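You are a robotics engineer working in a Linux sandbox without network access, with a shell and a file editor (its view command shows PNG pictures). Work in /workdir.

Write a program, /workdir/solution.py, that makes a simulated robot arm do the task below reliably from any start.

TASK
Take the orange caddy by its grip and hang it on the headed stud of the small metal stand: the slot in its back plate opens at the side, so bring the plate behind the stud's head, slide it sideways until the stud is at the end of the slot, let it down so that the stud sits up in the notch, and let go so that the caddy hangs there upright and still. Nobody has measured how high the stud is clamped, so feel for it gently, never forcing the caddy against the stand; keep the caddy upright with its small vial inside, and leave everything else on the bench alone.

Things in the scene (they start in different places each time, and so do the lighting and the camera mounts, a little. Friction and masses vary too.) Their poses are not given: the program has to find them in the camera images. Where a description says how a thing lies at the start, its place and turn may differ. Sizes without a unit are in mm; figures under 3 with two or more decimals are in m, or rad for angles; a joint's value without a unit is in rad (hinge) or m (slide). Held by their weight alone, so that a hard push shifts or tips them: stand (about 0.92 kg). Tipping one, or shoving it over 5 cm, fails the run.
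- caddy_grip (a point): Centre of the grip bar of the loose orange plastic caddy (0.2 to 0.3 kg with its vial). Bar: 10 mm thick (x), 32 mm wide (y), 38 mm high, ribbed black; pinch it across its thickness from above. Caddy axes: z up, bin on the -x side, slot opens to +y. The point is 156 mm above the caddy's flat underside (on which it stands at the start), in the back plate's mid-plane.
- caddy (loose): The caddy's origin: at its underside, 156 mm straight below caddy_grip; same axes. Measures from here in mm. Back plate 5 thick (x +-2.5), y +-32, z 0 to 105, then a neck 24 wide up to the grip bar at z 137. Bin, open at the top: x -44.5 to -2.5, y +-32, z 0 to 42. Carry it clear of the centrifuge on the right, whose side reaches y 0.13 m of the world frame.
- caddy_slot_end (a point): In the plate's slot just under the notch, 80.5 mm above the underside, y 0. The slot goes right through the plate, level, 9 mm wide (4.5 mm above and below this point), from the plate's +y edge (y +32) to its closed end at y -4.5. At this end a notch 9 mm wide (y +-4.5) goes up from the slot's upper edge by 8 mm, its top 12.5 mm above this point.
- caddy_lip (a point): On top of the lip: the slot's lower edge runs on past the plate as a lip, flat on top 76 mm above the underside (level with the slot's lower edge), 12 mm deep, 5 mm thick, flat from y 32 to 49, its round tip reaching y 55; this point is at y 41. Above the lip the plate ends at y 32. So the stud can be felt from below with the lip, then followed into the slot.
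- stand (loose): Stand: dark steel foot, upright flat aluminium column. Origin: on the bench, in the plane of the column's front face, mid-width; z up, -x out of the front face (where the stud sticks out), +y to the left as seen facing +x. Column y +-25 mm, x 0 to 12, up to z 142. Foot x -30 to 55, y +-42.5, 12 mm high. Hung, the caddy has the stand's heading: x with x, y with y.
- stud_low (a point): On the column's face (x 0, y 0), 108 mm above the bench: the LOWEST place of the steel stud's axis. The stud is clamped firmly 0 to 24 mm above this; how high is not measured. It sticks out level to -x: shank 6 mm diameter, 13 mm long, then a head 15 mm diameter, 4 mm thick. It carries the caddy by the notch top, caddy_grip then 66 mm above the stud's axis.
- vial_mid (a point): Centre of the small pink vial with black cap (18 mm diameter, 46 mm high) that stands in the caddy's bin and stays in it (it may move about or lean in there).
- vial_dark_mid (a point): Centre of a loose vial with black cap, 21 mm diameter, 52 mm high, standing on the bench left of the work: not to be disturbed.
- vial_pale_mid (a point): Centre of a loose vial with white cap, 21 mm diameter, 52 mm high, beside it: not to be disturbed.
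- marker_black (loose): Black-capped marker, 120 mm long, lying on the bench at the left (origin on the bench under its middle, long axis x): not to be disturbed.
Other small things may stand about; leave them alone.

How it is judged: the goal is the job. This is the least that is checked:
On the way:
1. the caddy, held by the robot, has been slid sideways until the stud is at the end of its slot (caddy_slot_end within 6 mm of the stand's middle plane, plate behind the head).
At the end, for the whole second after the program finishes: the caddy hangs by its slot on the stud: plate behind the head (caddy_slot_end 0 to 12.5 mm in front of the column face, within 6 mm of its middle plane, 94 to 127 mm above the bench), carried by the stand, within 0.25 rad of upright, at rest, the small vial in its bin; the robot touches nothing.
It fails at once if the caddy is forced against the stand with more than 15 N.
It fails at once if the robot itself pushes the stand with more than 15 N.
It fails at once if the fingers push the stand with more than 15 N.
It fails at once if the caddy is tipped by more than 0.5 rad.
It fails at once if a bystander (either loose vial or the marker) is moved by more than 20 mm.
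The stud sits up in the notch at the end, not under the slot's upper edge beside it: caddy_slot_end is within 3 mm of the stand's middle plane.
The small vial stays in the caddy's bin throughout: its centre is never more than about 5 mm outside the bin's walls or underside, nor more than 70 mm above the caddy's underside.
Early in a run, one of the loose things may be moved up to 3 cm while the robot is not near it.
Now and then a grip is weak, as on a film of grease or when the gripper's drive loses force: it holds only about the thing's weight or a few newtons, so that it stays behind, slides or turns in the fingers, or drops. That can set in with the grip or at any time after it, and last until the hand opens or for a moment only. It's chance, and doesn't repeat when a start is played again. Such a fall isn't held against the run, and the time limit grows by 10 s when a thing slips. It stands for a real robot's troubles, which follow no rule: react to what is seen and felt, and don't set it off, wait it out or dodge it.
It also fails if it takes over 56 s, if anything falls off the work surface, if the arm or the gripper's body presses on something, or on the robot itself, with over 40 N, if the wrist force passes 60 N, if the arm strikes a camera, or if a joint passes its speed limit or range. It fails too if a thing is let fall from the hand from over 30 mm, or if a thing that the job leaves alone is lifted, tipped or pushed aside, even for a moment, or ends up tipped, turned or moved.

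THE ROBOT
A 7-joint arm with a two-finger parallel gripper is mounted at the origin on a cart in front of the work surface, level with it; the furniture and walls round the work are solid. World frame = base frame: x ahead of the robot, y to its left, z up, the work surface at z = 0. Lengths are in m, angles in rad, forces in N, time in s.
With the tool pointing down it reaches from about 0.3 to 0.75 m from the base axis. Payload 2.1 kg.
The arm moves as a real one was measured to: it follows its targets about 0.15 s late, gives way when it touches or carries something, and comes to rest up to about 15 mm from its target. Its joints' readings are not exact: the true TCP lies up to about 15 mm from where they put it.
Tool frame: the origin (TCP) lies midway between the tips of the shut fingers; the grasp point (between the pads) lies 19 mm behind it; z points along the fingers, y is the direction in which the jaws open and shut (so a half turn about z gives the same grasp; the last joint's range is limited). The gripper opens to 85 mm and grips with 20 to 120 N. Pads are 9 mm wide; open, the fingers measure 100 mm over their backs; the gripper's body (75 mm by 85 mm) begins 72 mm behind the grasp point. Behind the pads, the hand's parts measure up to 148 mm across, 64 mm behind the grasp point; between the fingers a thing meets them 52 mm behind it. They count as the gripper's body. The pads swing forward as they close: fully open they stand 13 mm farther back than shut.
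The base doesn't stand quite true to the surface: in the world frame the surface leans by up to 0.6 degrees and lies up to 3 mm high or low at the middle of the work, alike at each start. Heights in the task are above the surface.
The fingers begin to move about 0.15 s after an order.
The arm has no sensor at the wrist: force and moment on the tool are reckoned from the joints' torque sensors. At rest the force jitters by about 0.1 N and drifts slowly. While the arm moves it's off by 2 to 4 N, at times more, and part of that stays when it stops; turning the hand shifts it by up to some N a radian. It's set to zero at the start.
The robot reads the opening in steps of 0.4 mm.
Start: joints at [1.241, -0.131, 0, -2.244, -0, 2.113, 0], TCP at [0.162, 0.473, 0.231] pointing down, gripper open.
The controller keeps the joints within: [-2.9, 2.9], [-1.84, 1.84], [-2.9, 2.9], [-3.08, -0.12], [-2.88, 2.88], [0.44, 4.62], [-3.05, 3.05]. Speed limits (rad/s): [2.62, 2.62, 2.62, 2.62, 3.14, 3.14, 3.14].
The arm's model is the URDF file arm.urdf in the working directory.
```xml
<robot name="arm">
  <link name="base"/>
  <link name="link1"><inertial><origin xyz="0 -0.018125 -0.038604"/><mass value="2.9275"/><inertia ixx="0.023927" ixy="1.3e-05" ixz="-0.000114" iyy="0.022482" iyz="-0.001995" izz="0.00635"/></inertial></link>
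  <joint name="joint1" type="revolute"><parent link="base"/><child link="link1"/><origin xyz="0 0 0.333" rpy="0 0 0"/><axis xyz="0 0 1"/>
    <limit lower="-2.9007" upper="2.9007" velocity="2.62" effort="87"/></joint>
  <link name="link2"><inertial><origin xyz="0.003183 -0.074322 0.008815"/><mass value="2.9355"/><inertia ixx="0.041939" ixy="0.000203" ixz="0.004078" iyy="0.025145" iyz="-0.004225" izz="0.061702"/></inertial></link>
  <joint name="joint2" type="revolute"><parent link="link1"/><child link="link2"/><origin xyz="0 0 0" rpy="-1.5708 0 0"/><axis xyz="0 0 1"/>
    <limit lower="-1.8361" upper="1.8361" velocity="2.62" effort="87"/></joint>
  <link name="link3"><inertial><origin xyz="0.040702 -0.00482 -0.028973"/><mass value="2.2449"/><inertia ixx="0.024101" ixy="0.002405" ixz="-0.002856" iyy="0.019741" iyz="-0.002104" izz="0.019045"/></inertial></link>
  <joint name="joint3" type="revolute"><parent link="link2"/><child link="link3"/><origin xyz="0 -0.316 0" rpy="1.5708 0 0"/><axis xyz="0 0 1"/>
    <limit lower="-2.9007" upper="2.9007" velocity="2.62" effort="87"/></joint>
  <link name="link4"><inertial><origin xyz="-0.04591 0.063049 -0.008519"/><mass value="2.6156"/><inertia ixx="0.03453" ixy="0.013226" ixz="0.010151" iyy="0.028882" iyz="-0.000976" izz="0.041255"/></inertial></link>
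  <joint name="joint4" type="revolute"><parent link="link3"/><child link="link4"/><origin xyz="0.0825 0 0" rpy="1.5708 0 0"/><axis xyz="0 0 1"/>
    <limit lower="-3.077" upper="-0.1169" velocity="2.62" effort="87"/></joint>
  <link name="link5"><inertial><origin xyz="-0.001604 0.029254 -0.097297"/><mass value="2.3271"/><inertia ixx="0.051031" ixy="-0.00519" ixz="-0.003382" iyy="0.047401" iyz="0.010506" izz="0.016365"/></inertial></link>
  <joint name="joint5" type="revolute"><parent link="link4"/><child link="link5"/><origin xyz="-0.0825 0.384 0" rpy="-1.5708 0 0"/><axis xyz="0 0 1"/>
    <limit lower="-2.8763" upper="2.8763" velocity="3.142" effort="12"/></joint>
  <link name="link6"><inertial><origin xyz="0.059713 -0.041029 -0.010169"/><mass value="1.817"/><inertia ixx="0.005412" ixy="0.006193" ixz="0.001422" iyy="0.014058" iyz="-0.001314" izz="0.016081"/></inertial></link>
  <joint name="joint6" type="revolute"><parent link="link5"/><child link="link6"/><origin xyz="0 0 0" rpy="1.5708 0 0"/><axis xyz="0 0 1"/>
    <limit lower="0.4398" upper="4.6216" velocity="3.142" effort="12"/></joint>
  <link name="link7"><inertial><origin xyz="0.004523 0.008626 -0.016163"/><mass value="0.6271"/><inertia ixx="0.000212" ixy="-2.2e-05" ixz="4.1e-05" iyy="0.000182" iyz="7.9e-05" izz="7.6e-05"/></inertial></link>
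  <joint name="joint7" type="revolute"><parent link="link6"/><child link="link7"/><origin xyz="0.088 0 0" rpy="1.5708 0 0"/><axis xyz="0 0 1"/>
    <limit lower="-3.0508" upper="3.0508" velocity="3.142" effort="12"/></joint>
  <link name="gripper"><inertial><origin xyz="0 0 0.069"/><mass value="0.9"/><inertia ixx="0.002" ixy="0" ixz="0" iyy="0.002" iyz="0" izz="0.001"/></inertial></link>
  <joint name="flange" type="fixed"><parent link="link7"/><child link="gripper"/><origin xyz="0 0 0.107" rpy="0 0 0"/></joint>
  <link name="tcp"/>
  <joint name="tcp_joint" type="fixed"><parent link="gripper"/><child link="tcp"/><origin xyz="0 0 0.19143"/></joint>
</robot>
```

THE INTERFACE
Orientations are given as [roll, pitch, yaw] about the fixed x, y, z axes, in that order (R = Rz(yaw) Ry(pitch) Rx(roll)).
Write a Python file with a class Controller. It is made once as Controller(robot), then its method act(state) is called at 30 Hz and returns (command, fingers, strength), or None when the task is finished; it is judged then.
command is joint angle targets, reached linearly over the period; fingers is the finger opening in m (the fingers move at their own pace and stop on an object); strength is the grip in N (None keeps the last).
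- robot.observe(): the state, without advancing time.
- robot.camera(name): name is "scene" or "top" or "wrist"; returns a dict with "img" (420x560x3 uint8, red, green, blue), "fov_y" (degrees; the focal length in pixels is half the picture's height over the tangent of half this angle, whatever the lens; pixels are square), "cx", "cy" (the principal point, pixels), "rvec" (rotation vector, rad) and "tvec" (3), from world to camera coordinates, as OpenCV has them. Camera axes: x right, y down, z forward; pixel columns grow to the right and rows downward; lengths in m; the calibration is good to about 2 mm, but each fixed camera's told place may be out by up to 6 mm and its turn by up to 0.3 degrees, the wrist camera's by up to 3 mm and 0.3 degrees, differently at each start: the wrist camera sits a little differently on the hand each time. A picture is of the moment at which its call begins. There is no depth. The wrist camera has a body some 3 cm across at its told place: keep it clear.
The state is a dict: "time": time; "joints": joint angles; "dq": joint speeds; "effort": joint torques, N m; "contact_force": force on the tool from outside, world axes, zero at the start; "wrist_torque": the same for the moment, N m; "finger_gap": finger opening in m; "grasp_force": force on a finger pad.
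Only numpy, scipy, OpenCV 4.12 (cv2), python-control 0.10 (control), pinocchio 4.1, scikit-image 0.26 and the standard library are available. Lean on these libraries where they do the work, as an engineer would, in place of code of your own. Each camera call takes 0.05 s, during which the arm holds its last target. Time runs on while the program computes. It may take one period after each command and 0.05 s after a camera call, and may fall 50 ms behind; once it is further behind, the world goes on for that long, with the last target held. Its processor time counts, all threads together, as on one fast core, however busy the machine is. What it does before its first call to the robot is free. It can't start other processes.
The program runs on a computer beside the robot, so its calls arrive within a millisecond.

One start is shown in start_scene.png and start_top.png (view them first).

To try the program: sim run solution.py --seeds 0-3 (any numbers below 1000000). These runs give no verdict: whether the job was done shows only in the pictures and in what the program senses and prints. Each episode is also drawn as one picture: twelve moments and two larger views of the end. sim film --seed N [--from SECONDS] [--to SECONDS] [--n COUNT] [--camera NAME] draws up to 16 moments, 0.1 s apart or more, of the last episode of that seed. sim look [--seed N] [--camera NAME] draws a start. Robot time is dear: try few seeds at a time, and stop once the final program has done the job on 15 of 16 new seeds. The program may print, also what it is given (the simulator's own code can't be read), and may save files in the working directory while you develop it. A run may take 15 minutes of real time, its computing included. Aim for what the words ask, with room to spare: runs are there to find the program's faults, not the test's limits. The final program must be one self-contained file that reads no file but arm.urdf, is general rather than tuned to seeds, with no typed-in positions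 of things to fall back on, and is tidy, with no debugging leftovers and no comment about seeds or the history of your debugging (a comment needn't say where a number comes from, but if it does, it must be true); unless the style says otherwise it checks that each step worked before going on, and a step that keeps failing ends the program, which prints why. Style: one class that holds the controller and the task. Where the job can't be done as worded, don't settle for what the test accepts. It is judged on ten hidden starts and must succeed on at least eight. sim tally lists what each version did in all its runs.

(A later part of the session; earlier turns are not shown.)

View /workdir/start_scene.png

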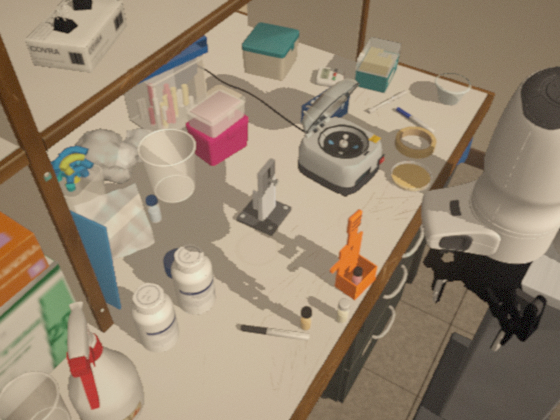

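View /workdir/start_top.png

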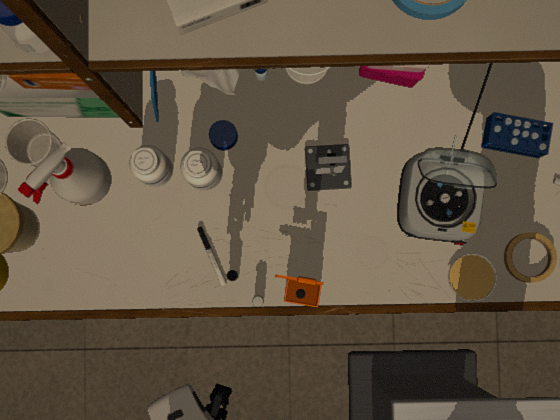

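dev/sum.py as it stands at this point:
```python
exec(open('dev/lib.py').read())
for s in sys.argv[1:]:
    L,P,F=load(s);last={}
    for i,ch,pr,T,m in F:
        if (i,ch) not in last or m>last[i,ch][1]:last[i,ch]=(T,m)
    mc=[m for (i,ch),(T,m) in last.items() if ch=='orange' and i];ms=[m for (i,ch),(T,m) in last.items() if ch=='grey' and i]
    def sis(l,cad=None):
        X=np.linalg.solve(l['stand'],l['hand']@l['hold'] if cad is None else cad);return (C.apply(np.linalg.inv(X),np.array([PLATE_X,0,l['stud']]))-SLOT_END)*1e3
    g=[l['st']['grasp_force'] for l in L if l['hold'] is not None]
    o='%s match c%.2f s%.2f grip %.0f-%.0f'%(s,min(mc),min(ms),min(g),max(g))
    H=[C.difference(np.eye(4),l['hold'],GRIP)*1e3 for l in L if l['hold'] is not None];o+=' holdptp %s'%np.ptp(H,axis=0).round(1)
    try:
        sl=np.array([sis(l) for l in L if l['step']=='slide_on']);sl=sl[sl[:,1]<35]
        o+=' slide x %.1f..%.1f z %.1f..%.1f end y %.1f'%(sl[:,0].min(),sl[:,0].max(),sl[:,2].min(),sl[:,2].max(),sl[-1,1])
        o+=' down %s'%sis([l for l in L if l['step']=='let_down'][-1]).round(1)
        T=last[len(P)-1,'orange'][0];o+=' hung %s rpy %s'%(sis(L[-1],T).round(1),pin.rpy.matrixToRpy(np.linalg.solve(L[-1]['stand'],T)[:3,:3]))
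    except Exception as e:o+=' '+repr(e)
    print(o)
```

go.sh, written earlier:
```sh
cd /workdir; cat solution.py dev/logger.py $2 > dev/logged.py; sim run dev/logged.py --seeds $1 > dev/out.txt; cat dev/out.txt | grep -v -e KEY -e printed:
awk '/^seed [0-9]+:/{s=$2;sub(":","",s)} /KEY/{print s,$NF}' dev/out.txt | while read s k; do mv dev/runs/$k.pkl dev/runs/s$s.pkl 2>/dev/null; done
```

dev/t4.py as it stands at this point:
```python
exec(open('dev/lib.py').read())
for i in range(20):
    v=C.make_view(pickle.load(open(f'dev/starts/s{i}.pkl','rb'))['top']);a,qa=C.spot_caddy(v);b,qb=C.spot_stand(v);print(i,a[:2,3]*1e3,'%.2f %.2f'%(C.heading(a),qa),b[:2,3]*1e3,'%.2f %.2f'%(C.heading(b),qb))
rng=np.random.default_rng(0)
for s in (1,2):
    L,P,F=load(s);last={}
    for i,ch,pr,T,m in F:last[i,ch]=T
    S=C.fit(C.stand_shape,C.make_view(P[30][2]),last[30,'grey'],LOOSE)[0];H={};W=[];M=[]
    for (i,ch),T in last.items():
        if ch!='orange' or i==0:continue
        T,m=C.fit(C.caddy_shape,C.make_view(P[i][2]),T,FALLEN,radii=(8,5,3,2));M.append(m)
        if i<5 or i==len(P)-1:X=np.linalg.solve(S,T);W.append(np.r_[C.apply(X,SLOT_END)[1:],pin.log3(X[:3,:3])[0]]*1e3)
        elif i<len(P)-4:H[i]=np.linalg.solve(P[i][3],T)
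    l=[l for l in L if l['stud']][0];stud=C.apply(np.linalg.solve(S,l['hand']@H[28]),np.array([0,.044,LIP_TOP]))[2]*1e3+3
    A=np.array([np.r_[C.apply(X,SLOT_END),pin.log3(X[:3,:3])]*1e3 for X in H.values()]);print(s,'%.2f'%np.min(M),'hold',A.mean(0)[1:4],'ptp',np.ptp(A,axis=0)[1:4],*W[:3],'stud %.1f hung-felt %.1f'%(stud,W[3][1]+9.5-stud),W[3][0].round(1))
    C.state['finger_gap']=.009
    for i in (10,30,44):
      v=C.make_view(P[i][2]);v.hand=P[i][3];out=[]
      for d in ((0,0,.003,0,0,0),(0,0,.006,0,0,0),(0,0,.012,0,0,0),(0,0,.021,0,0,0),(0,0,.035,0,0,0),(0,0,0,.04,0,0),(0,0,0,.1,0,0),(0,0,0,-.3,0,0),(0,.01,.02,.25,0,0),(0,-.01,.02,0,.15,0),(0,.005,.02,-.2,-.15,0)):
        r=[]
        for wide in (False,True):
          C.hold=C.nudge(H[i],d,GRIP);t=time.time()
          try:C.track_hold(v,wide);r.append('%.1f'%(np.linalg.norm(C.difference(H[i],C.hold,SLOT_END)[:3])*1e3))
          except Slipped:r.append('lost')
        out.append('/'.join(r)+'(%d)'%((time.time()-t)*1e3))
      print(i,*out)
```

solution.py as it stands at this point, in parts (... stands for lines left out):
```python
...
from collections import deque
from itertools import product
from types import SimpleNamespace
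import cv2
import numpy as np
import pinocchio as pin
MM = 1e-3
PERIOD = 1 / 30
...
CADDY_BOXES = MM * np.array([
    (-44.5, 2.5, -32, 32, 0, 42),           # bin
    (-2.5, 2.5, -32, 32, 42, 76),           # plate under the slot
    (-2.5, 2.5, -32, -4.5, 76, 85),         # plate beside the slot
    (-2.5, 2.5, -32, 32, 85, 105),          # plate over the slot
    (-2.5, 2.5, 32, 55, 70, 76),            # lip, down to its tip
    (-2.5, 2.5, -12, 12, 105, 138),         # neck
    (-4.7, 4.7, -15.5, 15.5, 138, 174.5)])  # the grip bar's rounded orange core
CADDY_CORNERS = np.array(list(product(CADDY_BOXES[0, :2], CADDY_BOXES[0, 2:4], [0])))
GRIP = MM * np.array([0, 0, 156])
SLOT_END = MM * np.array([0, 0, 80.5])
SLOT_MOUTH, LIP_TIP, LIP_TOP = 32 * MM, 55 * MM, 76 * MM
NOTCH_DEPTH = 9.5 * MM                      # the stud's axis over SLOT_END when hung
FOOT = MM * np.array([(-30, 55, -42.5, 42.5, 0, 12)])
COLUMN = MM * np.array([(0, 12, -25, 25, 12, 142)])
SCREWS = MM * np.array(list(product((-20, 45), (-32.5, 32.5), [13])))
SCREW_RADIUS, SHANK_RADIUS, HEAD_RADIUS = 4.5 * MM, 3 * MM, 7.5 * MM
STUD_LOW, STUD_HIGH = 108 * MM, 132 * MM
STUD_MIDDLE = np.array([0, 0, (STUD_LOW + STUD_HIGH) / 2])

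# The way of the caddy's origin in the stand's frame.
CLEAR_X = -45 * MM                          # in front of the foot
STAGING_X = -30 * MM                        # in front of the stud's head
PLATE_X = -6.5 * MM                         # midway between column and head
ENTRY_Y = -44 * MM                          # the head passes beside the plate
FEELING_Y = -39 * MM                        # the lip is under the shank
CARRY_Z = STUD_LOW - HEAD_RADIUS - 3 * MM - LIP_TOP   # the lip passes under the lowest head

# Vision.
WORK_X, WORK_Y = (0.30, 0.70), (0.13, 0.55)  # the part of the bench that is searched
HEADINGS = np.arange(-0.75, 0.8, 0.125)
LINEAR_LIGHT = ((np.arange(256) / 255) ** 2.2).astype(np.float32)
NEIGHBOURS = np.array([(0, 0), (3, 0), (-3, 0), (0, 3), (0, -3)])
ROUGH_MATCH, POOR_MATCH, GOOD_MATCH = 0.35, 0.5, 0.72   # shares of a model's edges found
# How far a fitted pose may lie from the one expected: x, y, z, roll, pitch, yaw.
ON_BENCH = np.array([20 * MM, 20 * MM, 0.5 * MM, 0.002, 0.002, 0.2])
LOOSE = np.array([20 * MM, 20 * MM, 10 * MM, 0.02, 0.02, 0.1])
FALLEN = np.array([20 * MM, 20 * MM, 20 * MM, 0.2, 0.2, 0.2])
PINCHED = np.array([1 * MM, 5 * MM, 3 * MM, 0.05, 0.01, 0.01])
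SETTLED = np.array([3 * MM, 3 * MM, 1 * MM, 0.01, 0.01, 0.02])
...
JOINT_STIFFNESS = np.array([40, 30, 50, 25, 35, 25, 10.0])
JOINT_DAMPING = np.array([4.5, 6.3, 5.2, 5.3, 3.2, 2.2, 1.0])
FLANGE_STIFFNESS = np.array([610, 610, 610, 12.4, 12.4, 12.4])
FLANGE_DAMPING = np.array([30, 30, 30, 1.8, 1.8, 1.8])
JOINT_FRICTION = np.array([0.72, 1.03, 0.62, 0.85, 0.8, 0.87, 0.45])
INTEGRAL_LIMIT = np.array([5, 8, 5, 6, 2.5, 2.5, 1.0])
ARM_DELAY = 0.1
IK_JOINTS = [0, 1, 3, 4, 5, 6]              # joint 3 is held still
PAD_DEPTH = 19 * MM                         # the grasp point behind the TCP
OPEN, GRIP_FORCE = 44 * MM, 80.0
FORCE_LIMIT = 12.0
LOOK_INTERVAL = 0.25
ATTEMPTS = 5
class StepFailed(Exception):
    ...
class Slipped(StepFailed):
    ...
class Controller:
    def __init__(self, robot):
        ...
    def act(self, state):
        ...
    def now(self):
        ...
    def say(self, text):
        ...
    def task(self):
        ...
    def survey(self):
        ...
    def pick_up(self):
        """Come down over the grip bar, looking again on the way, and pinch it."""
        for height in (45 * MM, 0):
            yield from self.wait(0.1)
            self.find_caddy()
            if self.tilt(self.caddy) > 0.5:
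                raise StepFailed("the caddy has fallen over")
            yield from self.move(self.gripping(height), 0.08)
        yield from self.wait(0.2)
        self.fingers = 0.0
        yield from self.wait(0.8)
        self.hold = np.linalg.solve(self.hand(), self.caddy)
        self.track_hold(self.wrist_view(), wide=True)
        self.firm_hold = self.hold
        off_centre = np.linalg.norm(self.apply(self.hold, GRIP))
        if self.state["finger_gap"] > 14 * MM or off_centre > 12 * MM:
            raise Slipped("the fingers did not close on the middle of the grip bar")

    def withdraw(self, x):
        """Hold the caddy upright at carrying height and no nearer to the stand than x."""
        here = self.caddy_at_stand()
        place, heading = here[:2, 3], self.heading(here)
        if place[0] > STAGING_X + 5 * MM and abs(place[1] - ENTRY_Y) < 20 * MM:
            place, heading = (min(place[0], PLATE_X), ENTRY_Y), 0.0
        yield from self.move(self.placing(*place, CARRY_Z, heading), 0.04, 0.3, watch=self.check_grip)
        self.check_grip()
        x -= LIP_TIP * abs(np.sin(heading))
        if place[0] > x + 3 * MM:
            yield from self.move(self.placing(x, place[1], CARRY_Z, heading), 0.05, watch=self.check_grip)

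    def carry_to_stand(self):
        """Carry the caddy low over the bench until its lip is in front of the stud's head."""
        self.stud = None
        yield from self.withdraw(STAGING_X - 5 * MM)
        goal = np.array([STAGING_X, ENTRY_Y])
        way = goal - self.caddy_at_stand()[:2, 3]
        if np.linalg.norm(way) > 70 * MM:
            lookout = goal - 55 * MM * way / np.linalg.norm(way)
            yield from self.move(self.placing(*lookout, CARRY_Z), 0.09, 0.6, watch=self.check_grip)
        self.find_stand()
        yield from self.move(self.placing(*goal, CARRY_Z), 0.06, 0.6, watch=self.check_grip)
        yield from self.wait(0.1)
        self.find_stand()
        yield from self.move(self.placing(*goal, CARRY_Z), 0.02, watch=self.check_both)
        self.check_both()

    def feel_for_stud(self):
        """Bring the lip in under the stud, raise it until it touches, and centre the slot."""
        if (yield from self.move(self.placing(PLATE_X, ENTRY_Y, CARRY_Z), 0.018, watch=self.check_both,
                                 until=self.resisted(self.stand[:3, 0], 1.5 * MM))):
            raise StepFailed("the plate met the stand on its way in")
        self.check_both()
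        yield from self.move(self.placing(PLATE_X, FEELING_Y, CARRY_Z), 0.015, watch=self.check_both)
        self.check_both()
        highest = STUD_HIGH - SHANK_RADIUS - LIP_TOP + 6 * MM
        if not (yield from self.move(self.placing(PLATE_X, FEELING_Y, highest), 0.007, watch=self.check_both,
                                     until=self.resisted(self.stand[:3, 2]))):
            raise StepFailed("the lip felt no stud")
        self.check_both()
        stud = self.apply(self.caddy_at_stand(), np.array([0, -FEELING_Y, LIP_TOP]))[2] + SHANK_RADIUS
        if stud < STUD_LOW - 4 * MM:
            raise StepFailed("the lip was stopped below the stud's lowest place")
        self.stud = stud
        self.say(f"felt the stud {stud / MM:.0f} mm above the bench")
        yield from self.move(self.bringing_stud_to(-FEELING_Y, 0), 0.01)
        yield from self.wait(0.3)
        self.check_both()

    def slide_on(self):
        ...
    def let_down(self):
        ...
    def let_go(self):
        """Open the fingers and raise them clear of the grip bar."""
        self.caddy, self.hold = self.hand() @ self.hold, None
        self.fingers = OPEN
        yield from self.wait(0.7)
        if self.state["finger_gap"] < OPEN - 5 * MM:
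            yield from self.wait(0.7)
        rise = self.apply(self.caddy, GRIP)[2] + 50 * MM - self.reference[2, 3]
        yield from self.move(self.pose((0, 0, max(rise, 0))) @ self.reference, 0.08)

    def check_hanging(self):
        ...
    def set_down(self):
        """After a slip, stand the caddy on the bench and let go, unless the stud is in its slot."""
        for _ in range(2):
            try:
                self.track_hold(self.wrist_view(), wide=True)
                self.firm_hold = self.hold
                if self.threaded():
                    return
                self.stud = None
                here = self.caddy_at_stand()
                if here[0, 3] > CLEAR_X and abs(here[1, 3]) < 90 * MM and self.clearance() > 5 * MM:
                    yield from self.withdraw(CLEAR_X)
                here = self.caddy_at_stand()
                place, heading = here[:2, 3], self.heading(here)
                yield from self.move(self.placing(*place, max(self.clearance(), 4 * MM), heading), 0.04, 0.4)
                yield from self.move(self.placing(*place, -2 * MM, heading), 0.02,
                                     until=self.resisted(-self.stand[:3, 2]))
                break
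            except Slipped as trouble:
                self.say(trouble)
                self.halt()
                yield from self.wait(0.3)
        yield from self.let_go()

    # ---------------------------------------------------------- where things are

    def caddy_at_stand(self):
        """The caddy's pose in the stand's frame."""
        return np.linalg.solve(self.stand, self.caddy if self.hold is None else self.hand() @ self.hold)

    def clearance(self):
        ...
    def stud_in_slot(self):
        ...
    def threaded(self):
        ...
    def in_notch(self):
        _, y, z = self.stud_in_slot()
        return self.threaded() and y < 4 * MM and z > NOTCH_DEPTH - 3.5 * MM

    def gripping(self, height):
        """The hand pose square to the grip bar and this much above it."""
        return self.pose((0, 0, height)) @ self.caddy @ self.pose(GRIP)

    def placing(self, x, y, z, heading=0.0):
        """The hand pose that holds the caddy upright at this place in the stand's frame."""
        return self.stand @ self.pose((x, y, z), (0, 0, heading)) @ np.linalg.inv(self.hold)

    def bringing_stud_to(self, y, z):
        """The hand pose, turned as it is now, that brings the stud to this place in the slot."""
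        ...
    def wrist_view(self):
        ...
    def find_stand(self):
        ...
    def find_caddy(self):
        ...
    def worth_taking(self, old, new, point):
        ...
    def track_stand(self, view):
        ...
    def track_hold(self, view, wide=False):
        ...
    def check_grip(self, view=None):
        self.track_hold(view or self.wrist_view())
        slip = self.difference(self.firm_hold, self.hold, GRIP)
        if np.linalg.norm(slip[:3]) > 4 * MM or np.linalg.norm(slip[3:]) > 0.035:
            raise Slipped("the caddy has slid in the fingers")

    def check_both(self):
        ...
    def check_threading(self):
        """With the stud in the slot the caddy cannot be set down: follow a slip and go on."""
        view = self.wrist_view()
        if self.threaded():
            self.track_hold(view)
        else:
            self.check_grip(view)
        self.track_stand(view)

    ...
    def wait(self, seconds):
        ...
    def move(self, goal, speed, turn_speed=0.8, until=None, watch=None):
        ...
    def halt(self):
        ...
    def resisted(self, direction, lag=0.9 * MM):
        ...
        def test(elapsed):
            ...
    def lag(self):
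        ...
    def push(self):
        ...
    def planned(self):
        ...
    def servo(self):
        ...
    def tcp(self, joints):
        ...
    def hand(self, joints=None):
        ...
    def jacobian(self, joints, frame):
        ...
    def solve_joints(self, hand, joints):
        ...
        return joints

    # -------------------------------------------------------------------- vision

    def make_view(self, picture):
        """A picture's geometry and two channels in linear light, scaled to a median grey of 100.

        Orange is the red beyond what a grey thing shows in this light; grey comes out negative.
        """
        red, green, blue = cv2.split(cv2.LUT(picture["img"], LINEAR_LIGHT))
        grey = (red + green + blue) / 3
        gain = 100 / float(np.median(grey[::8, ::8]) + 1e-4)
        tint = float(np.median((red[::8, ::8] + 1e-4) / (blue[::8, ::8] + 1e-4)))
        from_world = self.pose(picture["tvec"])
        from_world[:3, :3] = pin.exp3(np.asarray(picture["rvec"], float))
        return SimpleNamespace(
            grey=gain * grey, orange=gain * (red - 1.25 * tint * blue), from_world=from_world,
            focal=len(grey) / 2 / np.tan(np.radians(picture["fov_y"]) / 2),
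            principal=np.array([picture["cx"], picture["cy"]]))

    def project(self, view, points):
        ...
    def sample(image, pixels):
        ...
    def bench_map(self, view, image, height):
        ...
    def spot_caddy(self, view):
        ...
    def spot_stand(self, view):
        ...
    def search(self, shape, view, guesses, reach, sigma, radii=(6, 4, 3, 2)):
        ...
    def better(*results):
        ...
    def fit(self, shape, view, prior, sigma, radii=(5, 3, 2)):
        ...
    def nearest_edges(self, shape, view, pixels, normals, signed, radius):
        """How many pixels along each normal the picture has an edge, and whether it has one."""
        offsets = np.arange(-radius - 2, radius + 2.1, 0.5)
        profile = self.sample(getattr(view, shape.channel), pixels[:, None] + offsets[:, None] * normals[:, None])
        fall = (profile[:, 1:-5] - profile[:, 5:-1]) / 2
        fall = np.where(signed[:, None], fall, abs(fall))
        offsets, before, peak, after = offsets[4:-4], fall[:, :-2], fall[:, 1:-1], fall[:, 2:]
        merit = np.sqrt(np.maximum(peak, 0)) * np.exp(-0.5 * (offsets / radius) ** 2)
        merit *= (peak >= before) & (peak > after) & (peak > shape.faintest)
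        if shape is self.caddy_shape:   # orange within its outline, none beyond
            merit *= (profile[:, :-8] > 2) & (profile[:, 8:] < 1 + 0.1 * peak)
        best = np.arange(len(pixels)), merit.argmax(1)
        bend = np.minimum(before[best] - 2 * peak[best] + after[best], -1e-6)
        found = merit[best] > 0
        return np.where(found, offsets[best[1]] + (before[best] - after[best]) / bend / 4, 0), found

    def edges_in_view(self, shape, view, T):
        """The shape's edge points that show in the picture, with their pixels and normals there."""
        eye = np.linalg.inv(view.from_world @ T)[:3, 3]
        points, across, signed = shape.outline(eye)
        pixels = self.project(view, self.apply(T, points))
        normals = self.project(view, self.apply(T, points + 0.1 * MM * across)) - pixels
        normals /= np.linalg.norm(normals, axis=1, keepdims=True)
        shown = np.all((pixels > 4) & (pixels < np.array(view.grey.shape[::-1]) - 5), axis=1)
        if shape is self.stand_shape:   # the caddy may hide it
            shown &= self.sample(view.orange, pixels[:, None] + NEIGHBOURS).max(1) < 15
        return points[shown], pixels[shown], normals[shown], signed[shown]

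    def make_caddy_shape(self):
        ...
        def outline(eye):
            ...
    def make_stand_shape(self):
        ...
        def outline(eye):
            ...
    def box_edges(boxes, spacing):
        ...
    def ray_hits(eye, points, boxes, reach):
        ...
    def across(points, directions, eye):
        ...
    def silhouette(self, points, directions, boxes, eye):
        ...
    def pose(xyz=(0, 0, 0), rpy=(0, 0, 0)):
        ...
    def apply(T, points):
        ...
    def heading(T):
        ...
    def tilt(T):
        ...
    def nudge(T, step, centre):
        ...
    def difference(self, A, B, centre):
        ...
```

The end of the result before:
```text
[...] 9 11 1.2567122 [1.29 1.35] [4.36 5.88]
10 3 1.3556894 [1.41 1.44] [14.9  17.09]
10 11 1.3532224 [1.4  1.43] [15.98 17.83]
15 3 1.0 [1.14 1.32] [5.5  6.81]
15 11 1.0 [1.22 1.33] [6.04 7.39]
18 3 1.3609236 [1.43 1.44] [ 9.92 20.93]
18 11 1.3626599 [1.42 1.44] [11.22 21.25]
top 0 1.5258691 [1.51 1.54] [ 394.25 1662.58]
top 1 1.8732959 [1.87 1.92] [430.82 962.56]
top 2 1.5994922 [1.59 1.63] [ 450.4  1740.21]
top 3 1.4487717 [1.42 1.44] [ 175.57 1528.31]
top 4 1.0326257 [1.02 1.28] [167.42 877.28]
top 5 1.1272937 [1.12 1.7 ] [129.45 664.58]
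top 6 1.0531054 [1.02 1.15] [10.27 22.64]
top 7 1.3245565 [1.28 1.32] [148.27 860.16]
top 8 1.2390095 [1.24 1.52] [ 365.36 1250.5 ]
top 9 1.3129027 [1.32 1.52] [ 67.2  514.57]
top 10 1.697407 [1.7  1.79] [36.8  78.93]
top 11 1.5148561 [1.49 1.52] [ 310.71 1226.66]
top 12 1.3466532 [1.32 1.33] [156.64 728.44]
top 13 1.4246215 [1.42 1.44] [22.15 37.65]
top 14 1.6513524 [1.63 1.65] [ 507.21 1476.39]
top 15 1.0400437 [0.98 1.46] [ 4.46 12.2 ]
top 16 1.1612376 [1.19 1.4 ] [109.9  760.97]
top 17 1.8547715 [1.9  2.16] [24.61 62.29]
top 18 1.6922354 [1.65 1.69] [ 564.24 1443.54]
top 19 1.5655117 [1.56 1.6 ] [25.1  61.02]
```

```bash
cd /workdir; python - <<'E'
s=open('solution.py').read()
def R(a,b):
    global s
    assert s.count(a)==1,a
    s=s.replace(a,b)
R("orange=gain * (red - 1.25 * tint * blue)","orange=gain * (red - WARMEST_GREY * blue)")
R("        tint = float(np.median((red[::8, ::8] + 1e-4) / (blue[::8, ::8] + 1e-4)))\n","")
R("Orange is the red beyond what a grey thing shows in this light; grey comes out negative.","Orange is the red beyond what a grey thing can show, so grey comes out negative.")
R("NEIGHBOURS =","WARMEST_GREY = 2.1                          # red over blue, in linear light\nNEIGHBOURS =")
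R("(profile[:, :-8] > 2)","(profile[:, :-8] > 1)")
R(".max(1) < 15",".max(1) < 2")
open('solution.py','w').write(s)
E
cat > dev/t7.py <<'E'
exec(open('dev/lib.py').read())
print([round(float(C.spot_caddy(C.make_view(pickle.load(open(f'dev/starts/s{i}.pkl','rb'))['top']))[1]),2) for i in range(20)])
for s in sys.argv[1:]:
    L,P,F=load(s);last={}
    for i,ch,pr,T,m in F:
        if (i,ch) not in last or m>last[i,ch][1]:last[i,ch]=(T,m)
    H=[];M=[];MS=[];W=[];S=[]
    t0=[l['st']['time'] for l in L if l['hold'] is not None];
    for (i,ch),(T,m) in last.items():
        if i==0 or m<.45:continue
        v=C.make_view(P[i][2])
        if ch=='grey':T,m=C.fit(C.stand_shape,v,T,LOOSE);MS.append(m);S.append(C.apply(T,STUD_MIDDLE)*1e3);continue
        T,m=C.fit(C.caddy_shape,v,T,FALLEN,radii=(8,5,3,2));M.append(m)
        if t0[0]<P[i][0]<t0[-1] and (s!='5' or i<15):X=np.linalg.solve(P[i][3],T);H.append(np.r_[C.apply(X,SLOT_END),pin.log3(X[:3,:3])]*1e3)
        else:W.append(C.apply(np.linalg.solve(L[-1]['stand'],T),SLOT_END)[2]*1e3)
    print(s,'%.2f %.2f'%(min(M),min(MS)),np.ptp(H,axis=0),np.array(W),(L[-1]['stud'] or 0)*1e3-9.5,np.ptp(S[2:] or S,axis=0))
E
python dev/t7.py 1 2 5 7 9 10 15 18; python dev/t4.py | tail -8
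```

```text
[0.96, 0.93, 0.9, 0.91, 0.93, 0.97, 0.98, 0.72, 0.76, 0.84, 0.7, 0.88, 0.96, 0.96, 0.91, 0.91, 0.83, 0.9, 0.84, 0.92]
1 0.80 0.80 [0.11 0.56 0.98 3.46 3.91 3.05] [ 83.31  83.58  83.75  83.29 108.82 108.91 108.87 108.76 108.79] 105.39261366516529 [0.58 0.76 1.79]
2 0.82 0.79 [0.13 0.54 0.83 2.04 2.1  3.4 ] [ 84.55  84.1   84.19  83.46 110.93 110.69 110.43 110.65 110.75] 109.9216421596074 [0.88 0.92 1.73]
5 0.84 0.89 [0.04 0.1  0.24 0.49 0.99 0.92] [82.09 82.24 81.81 82.   82.29 81.15 83.62 81.91 81.82 82.31 82.3  82.34 82.15 82.33] -9.5 [26.66 13.57  0.49]
7 0.82 0.83 [0.13 0.34 0.65 2.53 1.5  3.  ] [ 82.97  83.39  82.57 105.86 106.02 106.13] 105.73130545698162 [0.76 1.44 2.5 ]
9 0.83 0.80 [0.12 0.55 0.89 3.37 1.36 3.28] [82.42 84.14 81.77 99.18 98.85 99.17] 99.2107349270789 [0.86 1.51 2.81]
10 0.81 0.81 [0.12 0.51 0.98 1.77 1.42 3.19] [ 83.5   83.52  83.55 114.82 113.48 113.58] 114.76675085254827 [1.3  5.73 1.87]
15 0.83 0.78 [0.11 0.4  0.57 2.44 0.86 3.23] [ 82.82  81.1   81.79 113.49 113.04 112.97] 113.26319795038188 [0.74 1.48 2.04]
18 0.84 0.80 [0.09 0.33 0.51 1.89 1.15 2.64] [ 82.57  82.54  82.03 121.29 121.89 121.83] 121.5627667048773 [0.91 1.17 2.12]
1 0.80 hold [  1.77 -71.57  -0.33] ptp [0.56 0.98 3.46] [-68.69  82.11  -3.42] [-68.    82.38  -2.64] [-67.21  82.56  -1.76] stud 117.3 hung-felt -0.2 0.2
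10 0.0/0.0(3) 0.1/0.1(3) 0.8/0.8(3) 0.1/0.1(14) 0.0/0.0(14) 0.3/0.3(3) 0.0/0.0(15) lost/0.1(43) lost/0.1(35) 0.0/0.0(15) 0.0/0.0(20)
30 0.1/0.1(5) 0.2/0.2(5) 0.5/0.5(5) 0.0/0.0(20) 0.1/0.1(20) 0.1/0.1(4) 0.0/0.0(21) lost/0.0(36) lost/0.1(25) 24.1/0.0(36) 0.1/0.1(14)
44 0.2/0.2(3) 0.1/0.1(3) 0.7/0.7(3) 0.0/0.0(14) 0.1/0.1(14) 0.2/0.2(3) 0.1/0.1(14) lost/0.1(36) lost/0.1(25) 0.1/0.1(14) 0.1/0.1(17)
2 0.82 hold [  1.39 -72.38   0.45] ptp [0.54 0.83 2.04] [23.87 83.56 -1.05] [23.81 83.1  -1.34] [24.06 83.2  -0.16] stud 119.7 hung-felt -0.4 0.3
10 0.4/0.4(3) 0.4/0.4(3) 0.7/0.7(3) 0.2/0.2(14) 0.2/0.2(14) 0.2/0.2(3) 0.4/0.4(16) lost/0.1(37) lost/0.4(26) 0.1/0.1(14) lost/0.4(37)
30 0.2/0.2(3) 0.3/0.3(3) 0.5/0.5(3) 0.1/0.1(14) 0.1/0.1(15) 0.0/0.0(3) 0.1/0.1(15) lost/0.1(37) lost/0.0(27) 23.1/0.1(40) lost/0.0(38)
44 0.2/0.2(4) 0.3/0.3(3) 0.6/0.6(3) 0.0/0.0(16) 0.1/0.1(16) 0.2/0.2(3) 0.0/0.0(15) lost/0.0(40) lost/0.0(27) 0.0/0.0(15) lost/0.0(46)
```

```bash
cd /workdir; python - <<'E'
s=open('solution.py').read()
s=s.replace('''        if self.threaded():
            self.track_hold(view)
''','''        if self.threaded():
            self.track_hold(view, wide=True)
''')
open('solution.py','w').write(s)
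E
cat > dev/inj.sh <<'E'
# seed step delay duration gap
cd /workdir; cat > dev/inject.py <<X
B2=Controller
class Controller(B2):
    t0=None;done=False
    def act(s,st):
        o=super().act(st)
        if o is None:return o
        if s.t0 is None and s.L[-1]['step']=='$2':s.t0=s.now+$3
        if s.t0 is not None and s.now>s.t0 and not s.done:
            if o[1]>.02 or s.now>s.t0+$4:s.done=True
            else:return o[0],$5,20
        return o
X
bash dev/go.sh $1 dev/inject.py; python dev/sum.py $1
E
bash dev/inj.sh 5 carry_to_stand 2.0 99 0.0102; bash dev/inj.sh 3 feel_for_stud 4.0 99 0.0096;  bash dev/inj.sh 4 slide_on 1.6 99 0.0096
```

```text
seed 5: ran (34.37 s, 0.25 s of it while the program computed)
  peaks (forces smoothed over 0.04 s; joint_speed as a share of its limit): {'wrist_N': 4.74, 'joint_speed': 0.47}
    9.7 s: the caddy has slid in the fingers
    24.0 s: felt the stud 120 mm above the bench
    33.0 s: the caddy hangs on the stud
seed 5 drawn, picture: /workdir/pics/film_33_5.png
1 run
5 match c0.84 s0.87 grip 0-79 holdptp [ 0.4  1.  21.4  4.4 17.   6.6] slide x -0.8..0.3 z -0.1..0.1 end y -1.3 down [ 0.1 -0.3  9.9] hung [-0.6  0.1 10.3] rpy [-0.01 -0.04 -0.  ]
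seed 3: ran (28.04 s, 0.23 s of it while the program computed)
  peaks (forces smoothed over 0.04 s; joint_speed as a share of its limit): {'wrist_N': 5.79, 'joint_speed': 0.48}
    17.7 s: felt the stud 121 mm above the bench
    26.7 s: the caddy hangs on the stud
seed 3 drawn, picture: /workdir/pics/film_34_3.png
1 run
3 match c0.82 s0.72 grip 12-79 holdptp [0.3 2.1 3.2 6.3 5.2 7.9] slide x -1.0..0.4 z -0.2..0.3 end y -1.3 down [ 0.1 -0.3  9.7] hung [-0.4 -0.4  8.9] rpy [-0.   -0.04 -0.  ]
seed 4: ran (27.4 s, 0.22 s of it while the program computed)
  peaks (forces smoothed over 0.04 s; joint_speed as a share of its limit): {'wrist_N': 5.57, 'joint_speed': 0.48}
    17.0 s: felt the stud 121 mm above the bench
    26.1 s: the caddy hangs on the stud
seed 4 drawn, picture: /workdir/pics/film_35_4.png
1 run
4 match c0.83 s0.81 grip 13-79 holdptp [0.1 0.7 1.2 1.3 1.4 2.7] slide x -0.7..0.3 z -0.2..0.2 end y -1.3 down [ 0.1 -0.3 10. ] hung [-0.5  0.7 11. ] rpy [ 0.   -0.04 -0.  ]
```

```bash
cd /workdir; bash dev/inj.sh 3 feel_for_stud 3.0 99 0.00993;  bash dev/inj.sh 4 slide_on 1.8 99 0.00996; bash dev/inj.sh 6 feel_for_stud 3.8 99 0.0102
```

```text
seed 3: ran (24.91 s, 0.82 s of it while the program computed)
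  peaks (forces smoothed over 0.04 s; joint_speed as a share of its limit): {'wrist_N': 3.74, 'joint_speed': 0.48}
    18.3 s: the caddy has slid in the fingers
    19.0 s: the caddy has slid in the fingers
    20.0 s: the caddy has slid in the fingers
    21.9 s: the wrist camera does not find the caddy
    22.4 s: the wrist camera does not find the caddy
    22.9 s: the wrist camera does not find the caddy
    23.3 s: the wrist camera does not find the caddy
    23.6 s: giving up after 5 attempts: the wrist camera does not find the caddy
seed 3 drawn, picture: /workdir/pics/film_36_3.png
1 run
3 match c0.41 s0.85 grip 0-79 holdptp [ 0.6  8.  43.6 46.  10.8 10.3] IndexError('too many indices for array: array is 1-dimensional, but 2 were indexed')
seed 4: ran (26.77 s, 0.28 s of it while the program computed)
  peaks (forces smoothed over 0.04 s; joint_speed as a share of its limit): {'wrist_N': 5.68, 'joint_speed': 0.48}
    17.0 s: felt the stud 121 mm above the bench
    25.4 s: the caddy hangs on the stud
seed 4 drawn, picture: /workdir/pics/film_37_4.png
1 run
4 match c0.80 s0.83 grip 1-79 holdptp [ 0.3  1.1 13.5 24.7  4.2  9.1] slide x -0.8..0.7 z -0.9..10.0 end y -1.7 down [-0.3 -1.  10.3] hung [-0.3 -1.2 10.9] rpy [-0.02 -0.04 -0.  ]
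seed 6: ran (29.42 s, 1.18 s of it while the program computed)
  peaks (forces smoothed over 0.04 s; joint_speed as a share of its limit): {'wrist_N': 4.23, 'joint_speed': 0.48}
    15.8 s: felt the stud 109 mm above the bench
    16.7 s: the caddy has slid in the fingers
    17.6 s: the caddy has slid in the fingers
    18.6 s: the caddy has slid in the fingers
    24.2 s: the caddy is no longer where it was in the fingers
    24.6 s: the caddy is no longer where it was in the fingers
    25.0 s: the caddy is no longer where it was in the fingers
    26.9 s: the caddy has fallen over
    27.4 s: the caddy has fallen over
    27.8 s: the caddy has fallen over
    28.1 s: giving up after 5 attempts: the caddy has fallen over
seed 6 drawn, picture: /workdir/pics/film_38_6.png
1 run
6 match c0.59 s0.86 grip 0-78 holdptp [  2.6  26.   68.1 327.7 110.2  33.1] IndexError('too many indices for array: array is 1-dimensional, but 2 were indexed')
```

```bash
cd /workdir; sim film --seed 3 --from 17 --to 22.5 --n 12 --camera wrist; sim film --seed 6 --from 16 --to 27 --n 16 --camera wrist; cat > dev/t8.py <<'E'
exec(open('dev/lib.py').read())
s,t0=sys.argv[1],float(sys.argv[2]);L,P,F=load(s);last={}
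for i,ch,pr,T,m in F:
    if ch=='orange' and (i not in last or m>last[i][1]):last[i]=(T,m)
S=L[-1]['stand']
for i,(T,m) in last.items():
    if P[i][0]>t0:X=np.linalg.solve(S,T);Hn=np.linalg.solve(S,P[i][3]);print(i,'%.1f %.2f'%(P[i][0],m),X[:3,3]*1e3,pin.rpy.matrixToRpy(X[:3,:3]),'hand',Hn[:3,3]*1e3,pin.rpy.matrixToRpy(Hn[:3,:3]))
E
python dev/t8.py 3 16.5; python dev/t8.py 6 16
```

```text
picture: /workdir/pics/part_0_3.png
picture: /workdir/pics/part_1_6.png
34 16.7 0.89 [ -6.   -39.1   36.29] [-0. -0.  0.] hand [ -8.   -39.63 191.45] [-0. -0.  0.]
35 17.0 0.91 [ -6.03 -38.99  38.69] [-0. -0.  0.] hand [ -7.99 -39.54 193.83] [-0. -0.  0.]
36 17.3 0.90 [ -6.06 -38.86  40.87] [-0. -0.  0.] hand [ -8.   -39.46 196.04] [ 0. -0. -0.]
37 17.6 0.86 [ -6.02 -40.53  43.1 ] [-0.02 -0.    0.  ] hand [ -8.08 -39.55 197.87] [-0. -0. -0.]
38 17.9 0.87 [ -6.11 -44.07  43.17] [-0.03 -0.   -0.  ] hand [ -8.06 -39.61 200.52] [ 0. -0. -0.]
39 18.3 0.88 [ -6.19 -44.47  42.3 ] [-0.03 -0.   -0.  ] hand [ -7.98 -39.64 202.72] [ 0. -0. -0.]
40 18.6 0.86 [ -5.97 -42.43  42.08] [-0.02 -0.   -0.  ] hand [ -7.95 -39.61 203.78] [ 0. -0. -0.]
41 18.9 0.89 [ -7.86 -43.67  33.39] [-0.02  0.   -0.01] hand [ -8.94 -41.36 201.22] [ 0.    0.   -0.01]
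42 19.3 0.84 [ -6.41 -44.2   13.76] [-0.01 -0.   -0.  ] hand [ -8.35 -41.43 201.95] [ 0.01  0.   -0.01]
43 19.6 0.79 [ -6.32 -44.22  13.68] [-0.   -0.   -0.01] hand [ -8.35 -42.27 202.56] [ 0.01  0.   -0.01]
44 19.9 0.84 [ -6.06 -43.8   15.47] [ 0.03 -0.   -0.01] hand [ -8.31 -42.62 212.29] [ 0.01  0.   -0.01]
45 21.9 0.42 [ -6.71 -81.48  24.88] [ 0.  -0.   0.1] hand [ -8.38 -42.74 223.77] [ 0.01  0.01 -0.01]
46 22.3 0.41 [ -6.61 -82.35  24.81] [-0.03 -0.    0.1 ] hand [ -8.35 -42.76 223.75] [ 0.01  0.01 -0.01]
47 22.8 0.41 [ -6.78 -81.72  23.85] [ 0.01 -0.    0.11] hand [ -8.36 -42.76 223.75] [ 0.01  0.01 -0.01]
48 23.3 0.41 [ -6.72 -81.62  24.39] [ 0.01 -0.    0.1 ] hand [ -8.37 -42.75 223.75] [ 0.01  0.01 -0.01]
33 16.6 0.89 [ -4.58 -40.36  12.26] [ 0.01 -0.01  0.  ] hand [ -8.98 -39.31 184.53] [-0. -0. -0.]
34 17.0 0.90 [ -4.56 -40.35  12.68] [ 0.   -0.01  0.  ] hand [ -8.98 -39.27 184.39] [-0. -0. -0.]
35 17.3 0.90 [ -4.39 -40.1   13.16] [ 0.   -0.01  0.01] hand [ -8.49 -39.3  185.99] [-0. -0. -0.]
36 17.6 0.86 [ -4.38 -40.74  12.44] [ 0.02 -0.01 -0.01] hand [ -8.96 -42.19 193.84] [-0.01  0.01 -0.01]
37 17.9 0.85 [ -4.42 -40.8   12.33] [ 0.02 -0.01 -0.01] hand [ -9.01 -42.2  193.82] [-0.01  0.01 -0.01]
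38 18.3 0.90 [ -4.22 -40.62  12.95] [ 0.02 -0.02 -0.01] hand [ -9.33 -42.38 195.44] [-0.01  0.01 -0.01]
39 18.6 0.84 [ -3.97 -40.48  13.33] [ 0.03 -0.02 -0.  ] hand [ -8.96 -41.19 204.42] [-0.03  0.02 -0.  ]
40 20.5 0.59 [ -2.32 -89.89  27.09] [-0.28 -0.01  0.07] hand [ -8.54 -41.31 219.29] [-0.03  0.02 -0.  ]
41 21.6 0.66 [  1.26 -99.49  11.86] [-0.39 -0.14  0.13] hand [ -5.17 -46.41 221.82] [-0.29 -0.01  0.07]
42 24.2 0.69 [   3.92 -139.12  -39.45] [-0.65 -0.06  0.12] hand [-25.64 -43.46 154.88] [-0.39 -0.14  0.13]
43 24.5 0.69 [   3.93 -139.37  -39.48] [-0.65 -0.06  0.12] hand [-25.62 -43.44 154.91] [-0.39 -0.14  0.13]
44 24.9 0.69 [   3.93 -139.44  -39.51] [-0.65 -0.06  0.12] hand [-25.62 -43.44 154.92] [-0.39 -0.14  0.13]
45 26.9 0.69 [   3.95 -139.49  -39.54] [-0.65 -0.06  0.12] hand [-25.64 -43.44 154.89] [-0.39 -0.14  0.13]
46 27.3 0.69 [   3.98 -139.45  -39.52] [-0.65 -0.06  0.12] hand [-25.6  -43.44 154.92] [-0.39 -0.14  0.13]
47 27.8 0.69 [   4.   -139.38  -39.43] [-0.65 -0.06  0.12] hand [-25.6  -43.49 154.89] [-0.39 -0.14  0.13]
```

View /workdir/pics/part_0_3.png

View /workdir/pics/part_1_6.png

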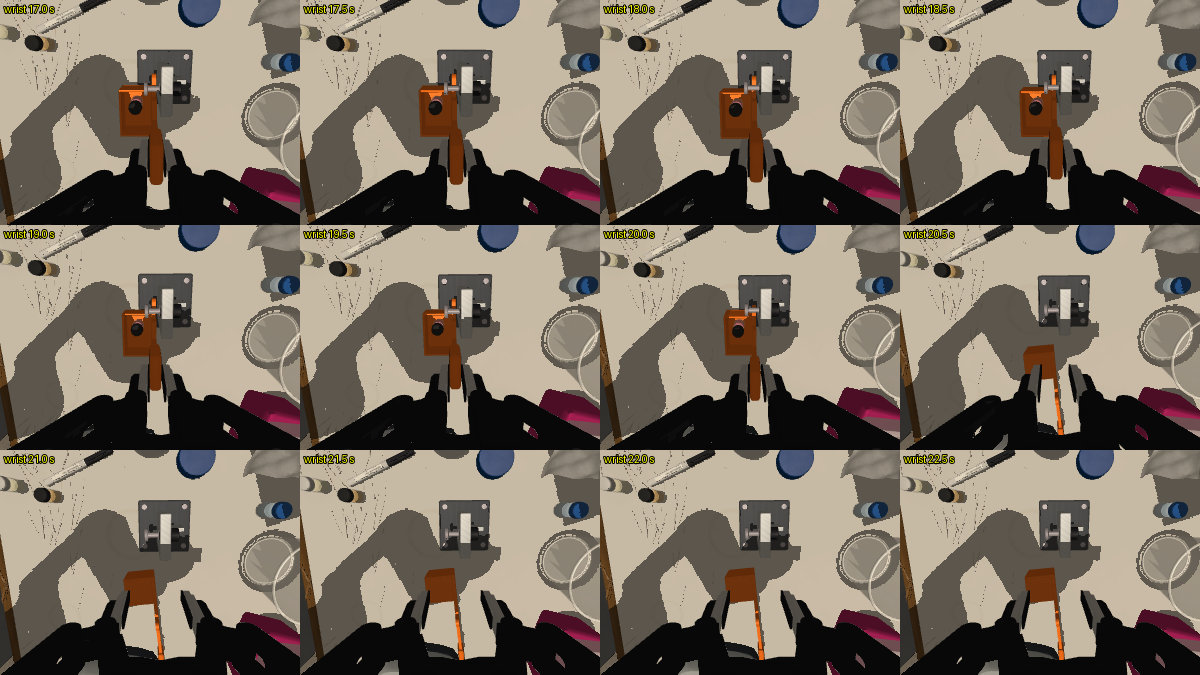

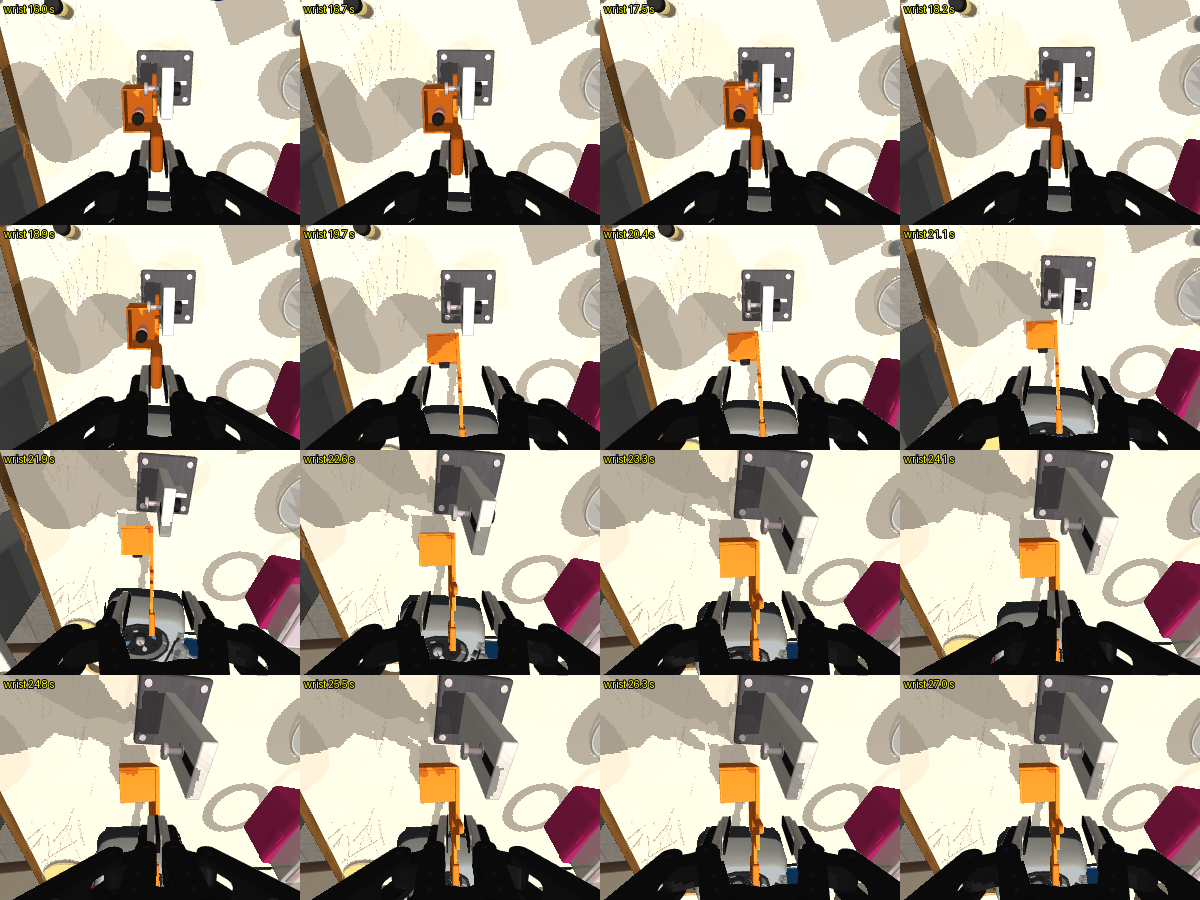

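```bash
cd /workdir; python - <<'E'
s=open('solution.py').read()
def R(a,b):
    global s
    assert s.count(a)==1,a
    s=s.replace(a,b)
R('''ENTRY_Y = -44 * MM                          # the head passes beside the plate
FEELING_Y = -39 * MM                        # the lip is under the shank
''','''ENTRY_Y = -44 * MM                          # the stud is over the lip, its head beside the plate
''')
R('''        self.check_both()
        yield from self.move(self.placing(PLATE_X, FEELING_Y, CARRY_Z), 0.015, watch=self.check_both)
''','')
s=s.replace('FEELING_Y','ENTRY_Y')
R('''            if self.tilt(self.caddy) > 0.5:
                raise StepFailed("the caddy has fallen over")
''','''            if self.tilt(self.caddy) > 0.35 or self.clearance() < -10 * MM:
                raise StepFailed("the caddy is not standing upright")
''')
R('''            place, heading = (min(place[0], PLATE_X), ENTRY_Y), 0.0
''','''            place, heading = (min(place[0], PLATE_X), ENTRY_Y), 0.0
            if here[1, 3] > ENTRY_Y + 3 * MM:
                yield from self.move(self.shifted((0, ENTRY_Y - here[1, 3], 0)), 0.02, watch=self.check_grip)
''')
a=s.index('        for _ in range(2):\n            try:');b=s.index('    # ---------------------------------------------------------- where')
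s=s[:a]+'''        for _ in range(3):
            try:
                self.track_hold(self.wrist_view(), wide=True)
                self.firm_hold = self.hold
                if self.threaded():
                    return
                self.stud = None
                x, y, _ = self.caddy_at_stand()[:3, 3]
                if x > CLEAR_X + 3 * MM and abs(y) < 90 * MM:
                    if self.clearance() > FOOT[0, 5] + 5 * MM:
                        yield from self.withdraw(CLEAR_X)
                    elif self.caddy_at_stand()[2, 3] > 6 * MM:
                        yield from self.draw_off_foot()
                yield from self.stand_on_bench()
                break
            except Slipped as trouble:
                self.say(trouble)
                self.halt()
                yield from self.wait(0.2)
        yield from self.let_go()

    def draw_off_foot(self):
        """A caddy let go on the foot's edge topples: slide down its bar and draw it off first."""
        x, y, z = self.caddy_at_stand()[:3, 3]
        if x > STAGING_X + 5 * MM:
            y = min(y, ENTRY_Y)
        over_base = self.stand @ self.pose((x, y, z - 4 * MM) + GRIP)
        yield from self.move(over_base, 0.025, 0.3, until=self.resisted(-self.stand[:3, 2], 3 * MM))
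        if (yield from self.move(self.shifted((CLEAR_X - x, 0, 0)), 0.025,
                                 until=self.resisted(-self.stand[:3, 0], 4 * MM))):
            raise Slipped("the caddy does not come off the stand's foot")
        yield from self.wait(0.2)
        self.track_hold(self.wrist_view(), wide=True)

    def stand_on_bench(self):
        """Right the caddy over its base and lower it until the bench takes it."""
        here = self.caddy_at_stand()
        place, heading = here[:2, 3], self.heading(here)
        yield from self.move(self.placing(*place, max(self.clearance(), 3 * MM), heading), 0.04, 0.4)
        yield from self.move(self.placing(*place, -2 * MM, heading), 0.02, until=self.resisted(-self.stand[:3, 2]))

'''+s[b:]
R('''    def placing(self''','''    def shifted(self, shift):
        """The hand's present goal, shifted along the stand's axes."""
        return self.pose(self.stand[:3, :3] @ shift) @ self.reference

    def placing(self''')
R("self.pose((0, 0, max(rise, 0))) @ self.reference","self.shifted((0, 0, max(rise, 0)))")
R("np.linalg.norm(slip[:3]) > 4 * MM or np.linalg.norm(slip[3:]) > 0.035","np.linalg.norm(slip[:3]) > 3.5 * MM or np.linalg.norm(slip[3:]) > 0.02")
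open('solution.py','w').write(s)
E
bash dev/inj.sh 3 feel_for_stud 2.5 99 0.00993;python dev/t8.py 3 16.5|head -30;  bash dev/inj.sh 6 feel_for_stud 2.8 99 0.0102; python dev/t8.py 6 14.5|head -20
```

```text
seed 3: stopped at 51.45 s: the program stopped with an error, or used up its computing time (51.45 s, 0.18 s of it while the program computed)
  peaks (forces smoothed over 0.04 s; joint_speed as a share of its limit): {'wrist_N': 5.28, 'joint_speed': 0.48}
    Traceback (most recent call last):
      File "/workdir/dev/logged.py", line 822, in act
        o=super().act(st)
      File "/workdir/dev/logged.py", line 816, in act
        pickle.dump((s.L,s.P,s.F),open(f'/workdir/dev/runs/{s.key}.pkl','wb'));return None
        ~~~~~~~~~~~^^^^^^^^^^^^^^^^^^^^^^^^^^^^^^^^^^^^^^^^^^^^^^^^^^^^^^^^^^^
    OSError: [Errno 27] File too large
    9.7 s: the caddy has slid in the fingers
    25.1 s: the caddy has slid in the fingers
    27.3 s: the caddy has slid in the fingers
    41.9 s: felt the stud 120 mm above the bench
    51.5 s: the caddy hangs on the stud
seed 3 drawn, picture: /workdir/pics/film_39_3.png
1 run
seed 6: ran (32.32 s, 0.87 s of it while the program computed)
  peaks (forces smoothed over 0.04 s; joint_speed as a share of its limit): {'wrist_N': 3.95, 'joint_speed': 0.48}
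    9.9 s: the caddy has slid in the fingers
    23.4 s: the caddy has slid in the fingers
    27.3 s: the caddy is no longer where it was in the fingers
    27.6 s: the caddy is no longer where it was in the fingers
    27.9 s: the caddy is no longer where it was in the fingers
    29.8 s: the wrist camera does not find the caddy
    30.2 s: the wrist camera does not find the caddy
    30.7 s: the wrist camera does not find the caddy
    31.0 s: giving up after 5 attempts: the wrist camera does not find the caddy
seed 6 drawn, picture: /workdir/pics/film_40_6.png
1 run
6 match c0.15 s0.81 grip 0-83 holdptp [ 0.5  2.  20.6  9.6 18.1  4.9] IndexError('too many indices for array: array is 1-dimensional, but 2 were indexed')
16 14.8 0.95 [-82.19 -66.     1.42] [-0. -0.  0.] hand [-81.88 -65.26 201.38] [-0.  0.  0.]
17 16.9 0.90 [-80.09 -65.6    1.72] [-0. -0. -0.] hand [-82.39 -65.42 157.88] [-0. -0.  0.]
18 17.2 0.93 [-80.1  -65.8    1.56] [-0.  0.  0.] hand [-82.26 -65.59 158.02] [-0. -0.  0.]
19 17.5 0.92 [-78.75 -66.39  15.  ] [-0.  0. -0.] hand [-80.67 -66.13 171.36] [-0. -0. -0.]
20 17.8 0.93 [-80.51 -66.38  21.79] [-0.    0.01 -0.  ] hand [-81.88 -66.45 177.95] [-0.  0. -0.]
22 18.1 0.92 [-77.06 -64.74  21.78] [-0.  0.  0.] hand [-78.62 -65.09 177.93] [ 0.  0. -0.]
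23 18.4 0.93 [-59.7  -56.72  21.07] [0. 0. 0.] hand [-61.42 -57.17 177.1 ] [ 0.  0. -0.]
24 18.8 0.92 [-42.56 -49.28  21.23] [-0.  0. -0.] hand [-44.13 -49.57 177.23] [-0.  0. -0.]
25 19.1 0.91 [-29.72 -43.53  20.58] [-0.    0.01 -0.  ] hand [-31.12 -43.68 176.61] [-0.  0. -0.]
27 19.6 0.92 [-29.62 -43.67  20.52] [-0.    0.01 -0.  ] hand [-30.94 -43.76 176.58] [-0.  0. -0.]
28 19.9 0.91 [-30.58 -44.76  21.2 ] [ 0.  0. -0.] hand [-32.14 -45.32 177.17] [ 0.  0. -0.]
29 20.5 0.92 [-23.51 -43.93  21.43] [ 0.01 -0.   -0.  ] hand [-25.9  -45.08 177.46] [ 0. -0. -0.]
30 20.8 0.89 [-17.67 -43.31  20.5 ] [ 0.  0. -0.] hand [-19.88 -44.25 176.68] [ 0. -0. -0.]
31 21.1 0.85 [-12.33 -43.67  20.71] [ 0.  0. -0.] hand [-14.31 -44.38 176.82] [ 0. -0. -0.]
32 21.4 0.84 [ -6.99 -43.71  20.49] [ 0.  0. -0.] hand [ -8.82 -44.28 176.75] [ 0. -0. -0.]
33 21.6 0.84 [ -6.28 -43.65  20.72] [ 0.  0. -0.] hand [ -8.11 -44.25 176.8 ] [ 0. -0. -0.]
34 22.2 0.84 [ -6.41 -43.87  22.35] [ 0.  0. -0.] hand [ -8.19 -44.35 178.69] [ 0.  0. -0.]
35 22.5 0.84 [ -6.84 -44.23  24.75] [ 0.  0. -0.] hand [ -8.48 -44.61 181.17] [ 0.  0. -0.]
36 22.8 0.84 [ -6.57 -43.79  27.36] [ 0.  0. -0.] hand [ -8.41 -44.31 183.86] [ 0. -0. -0.]
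37 23.4 0.85 [ -3.49 -44.26  12.81] [ 0.01 -0.01 -0.  ] hand [ -8.29 -44.4  189.22] [ 0. -0. -0.]
Traceback (most recent call last):
  File "/workdir/dev/sum.py", line 3, in <module>
    L,P,F=load(s);last={}
          ~~~~^^^
  File "<string>", line 7, in load
_pickle.UnpicklingError: pickle data was truncated
Traceback (most recent call last):
  File "/workdir/dev/t8.py", line 2, in <module>
    s,t0=sys.argv[1],float(sys.argv[2]);L,P,F=load(s);last={}
                                              ~~~~^^^
  File "<string>", line 7, in load
_pickle.UnpicklingError: pickle data was truncated
```

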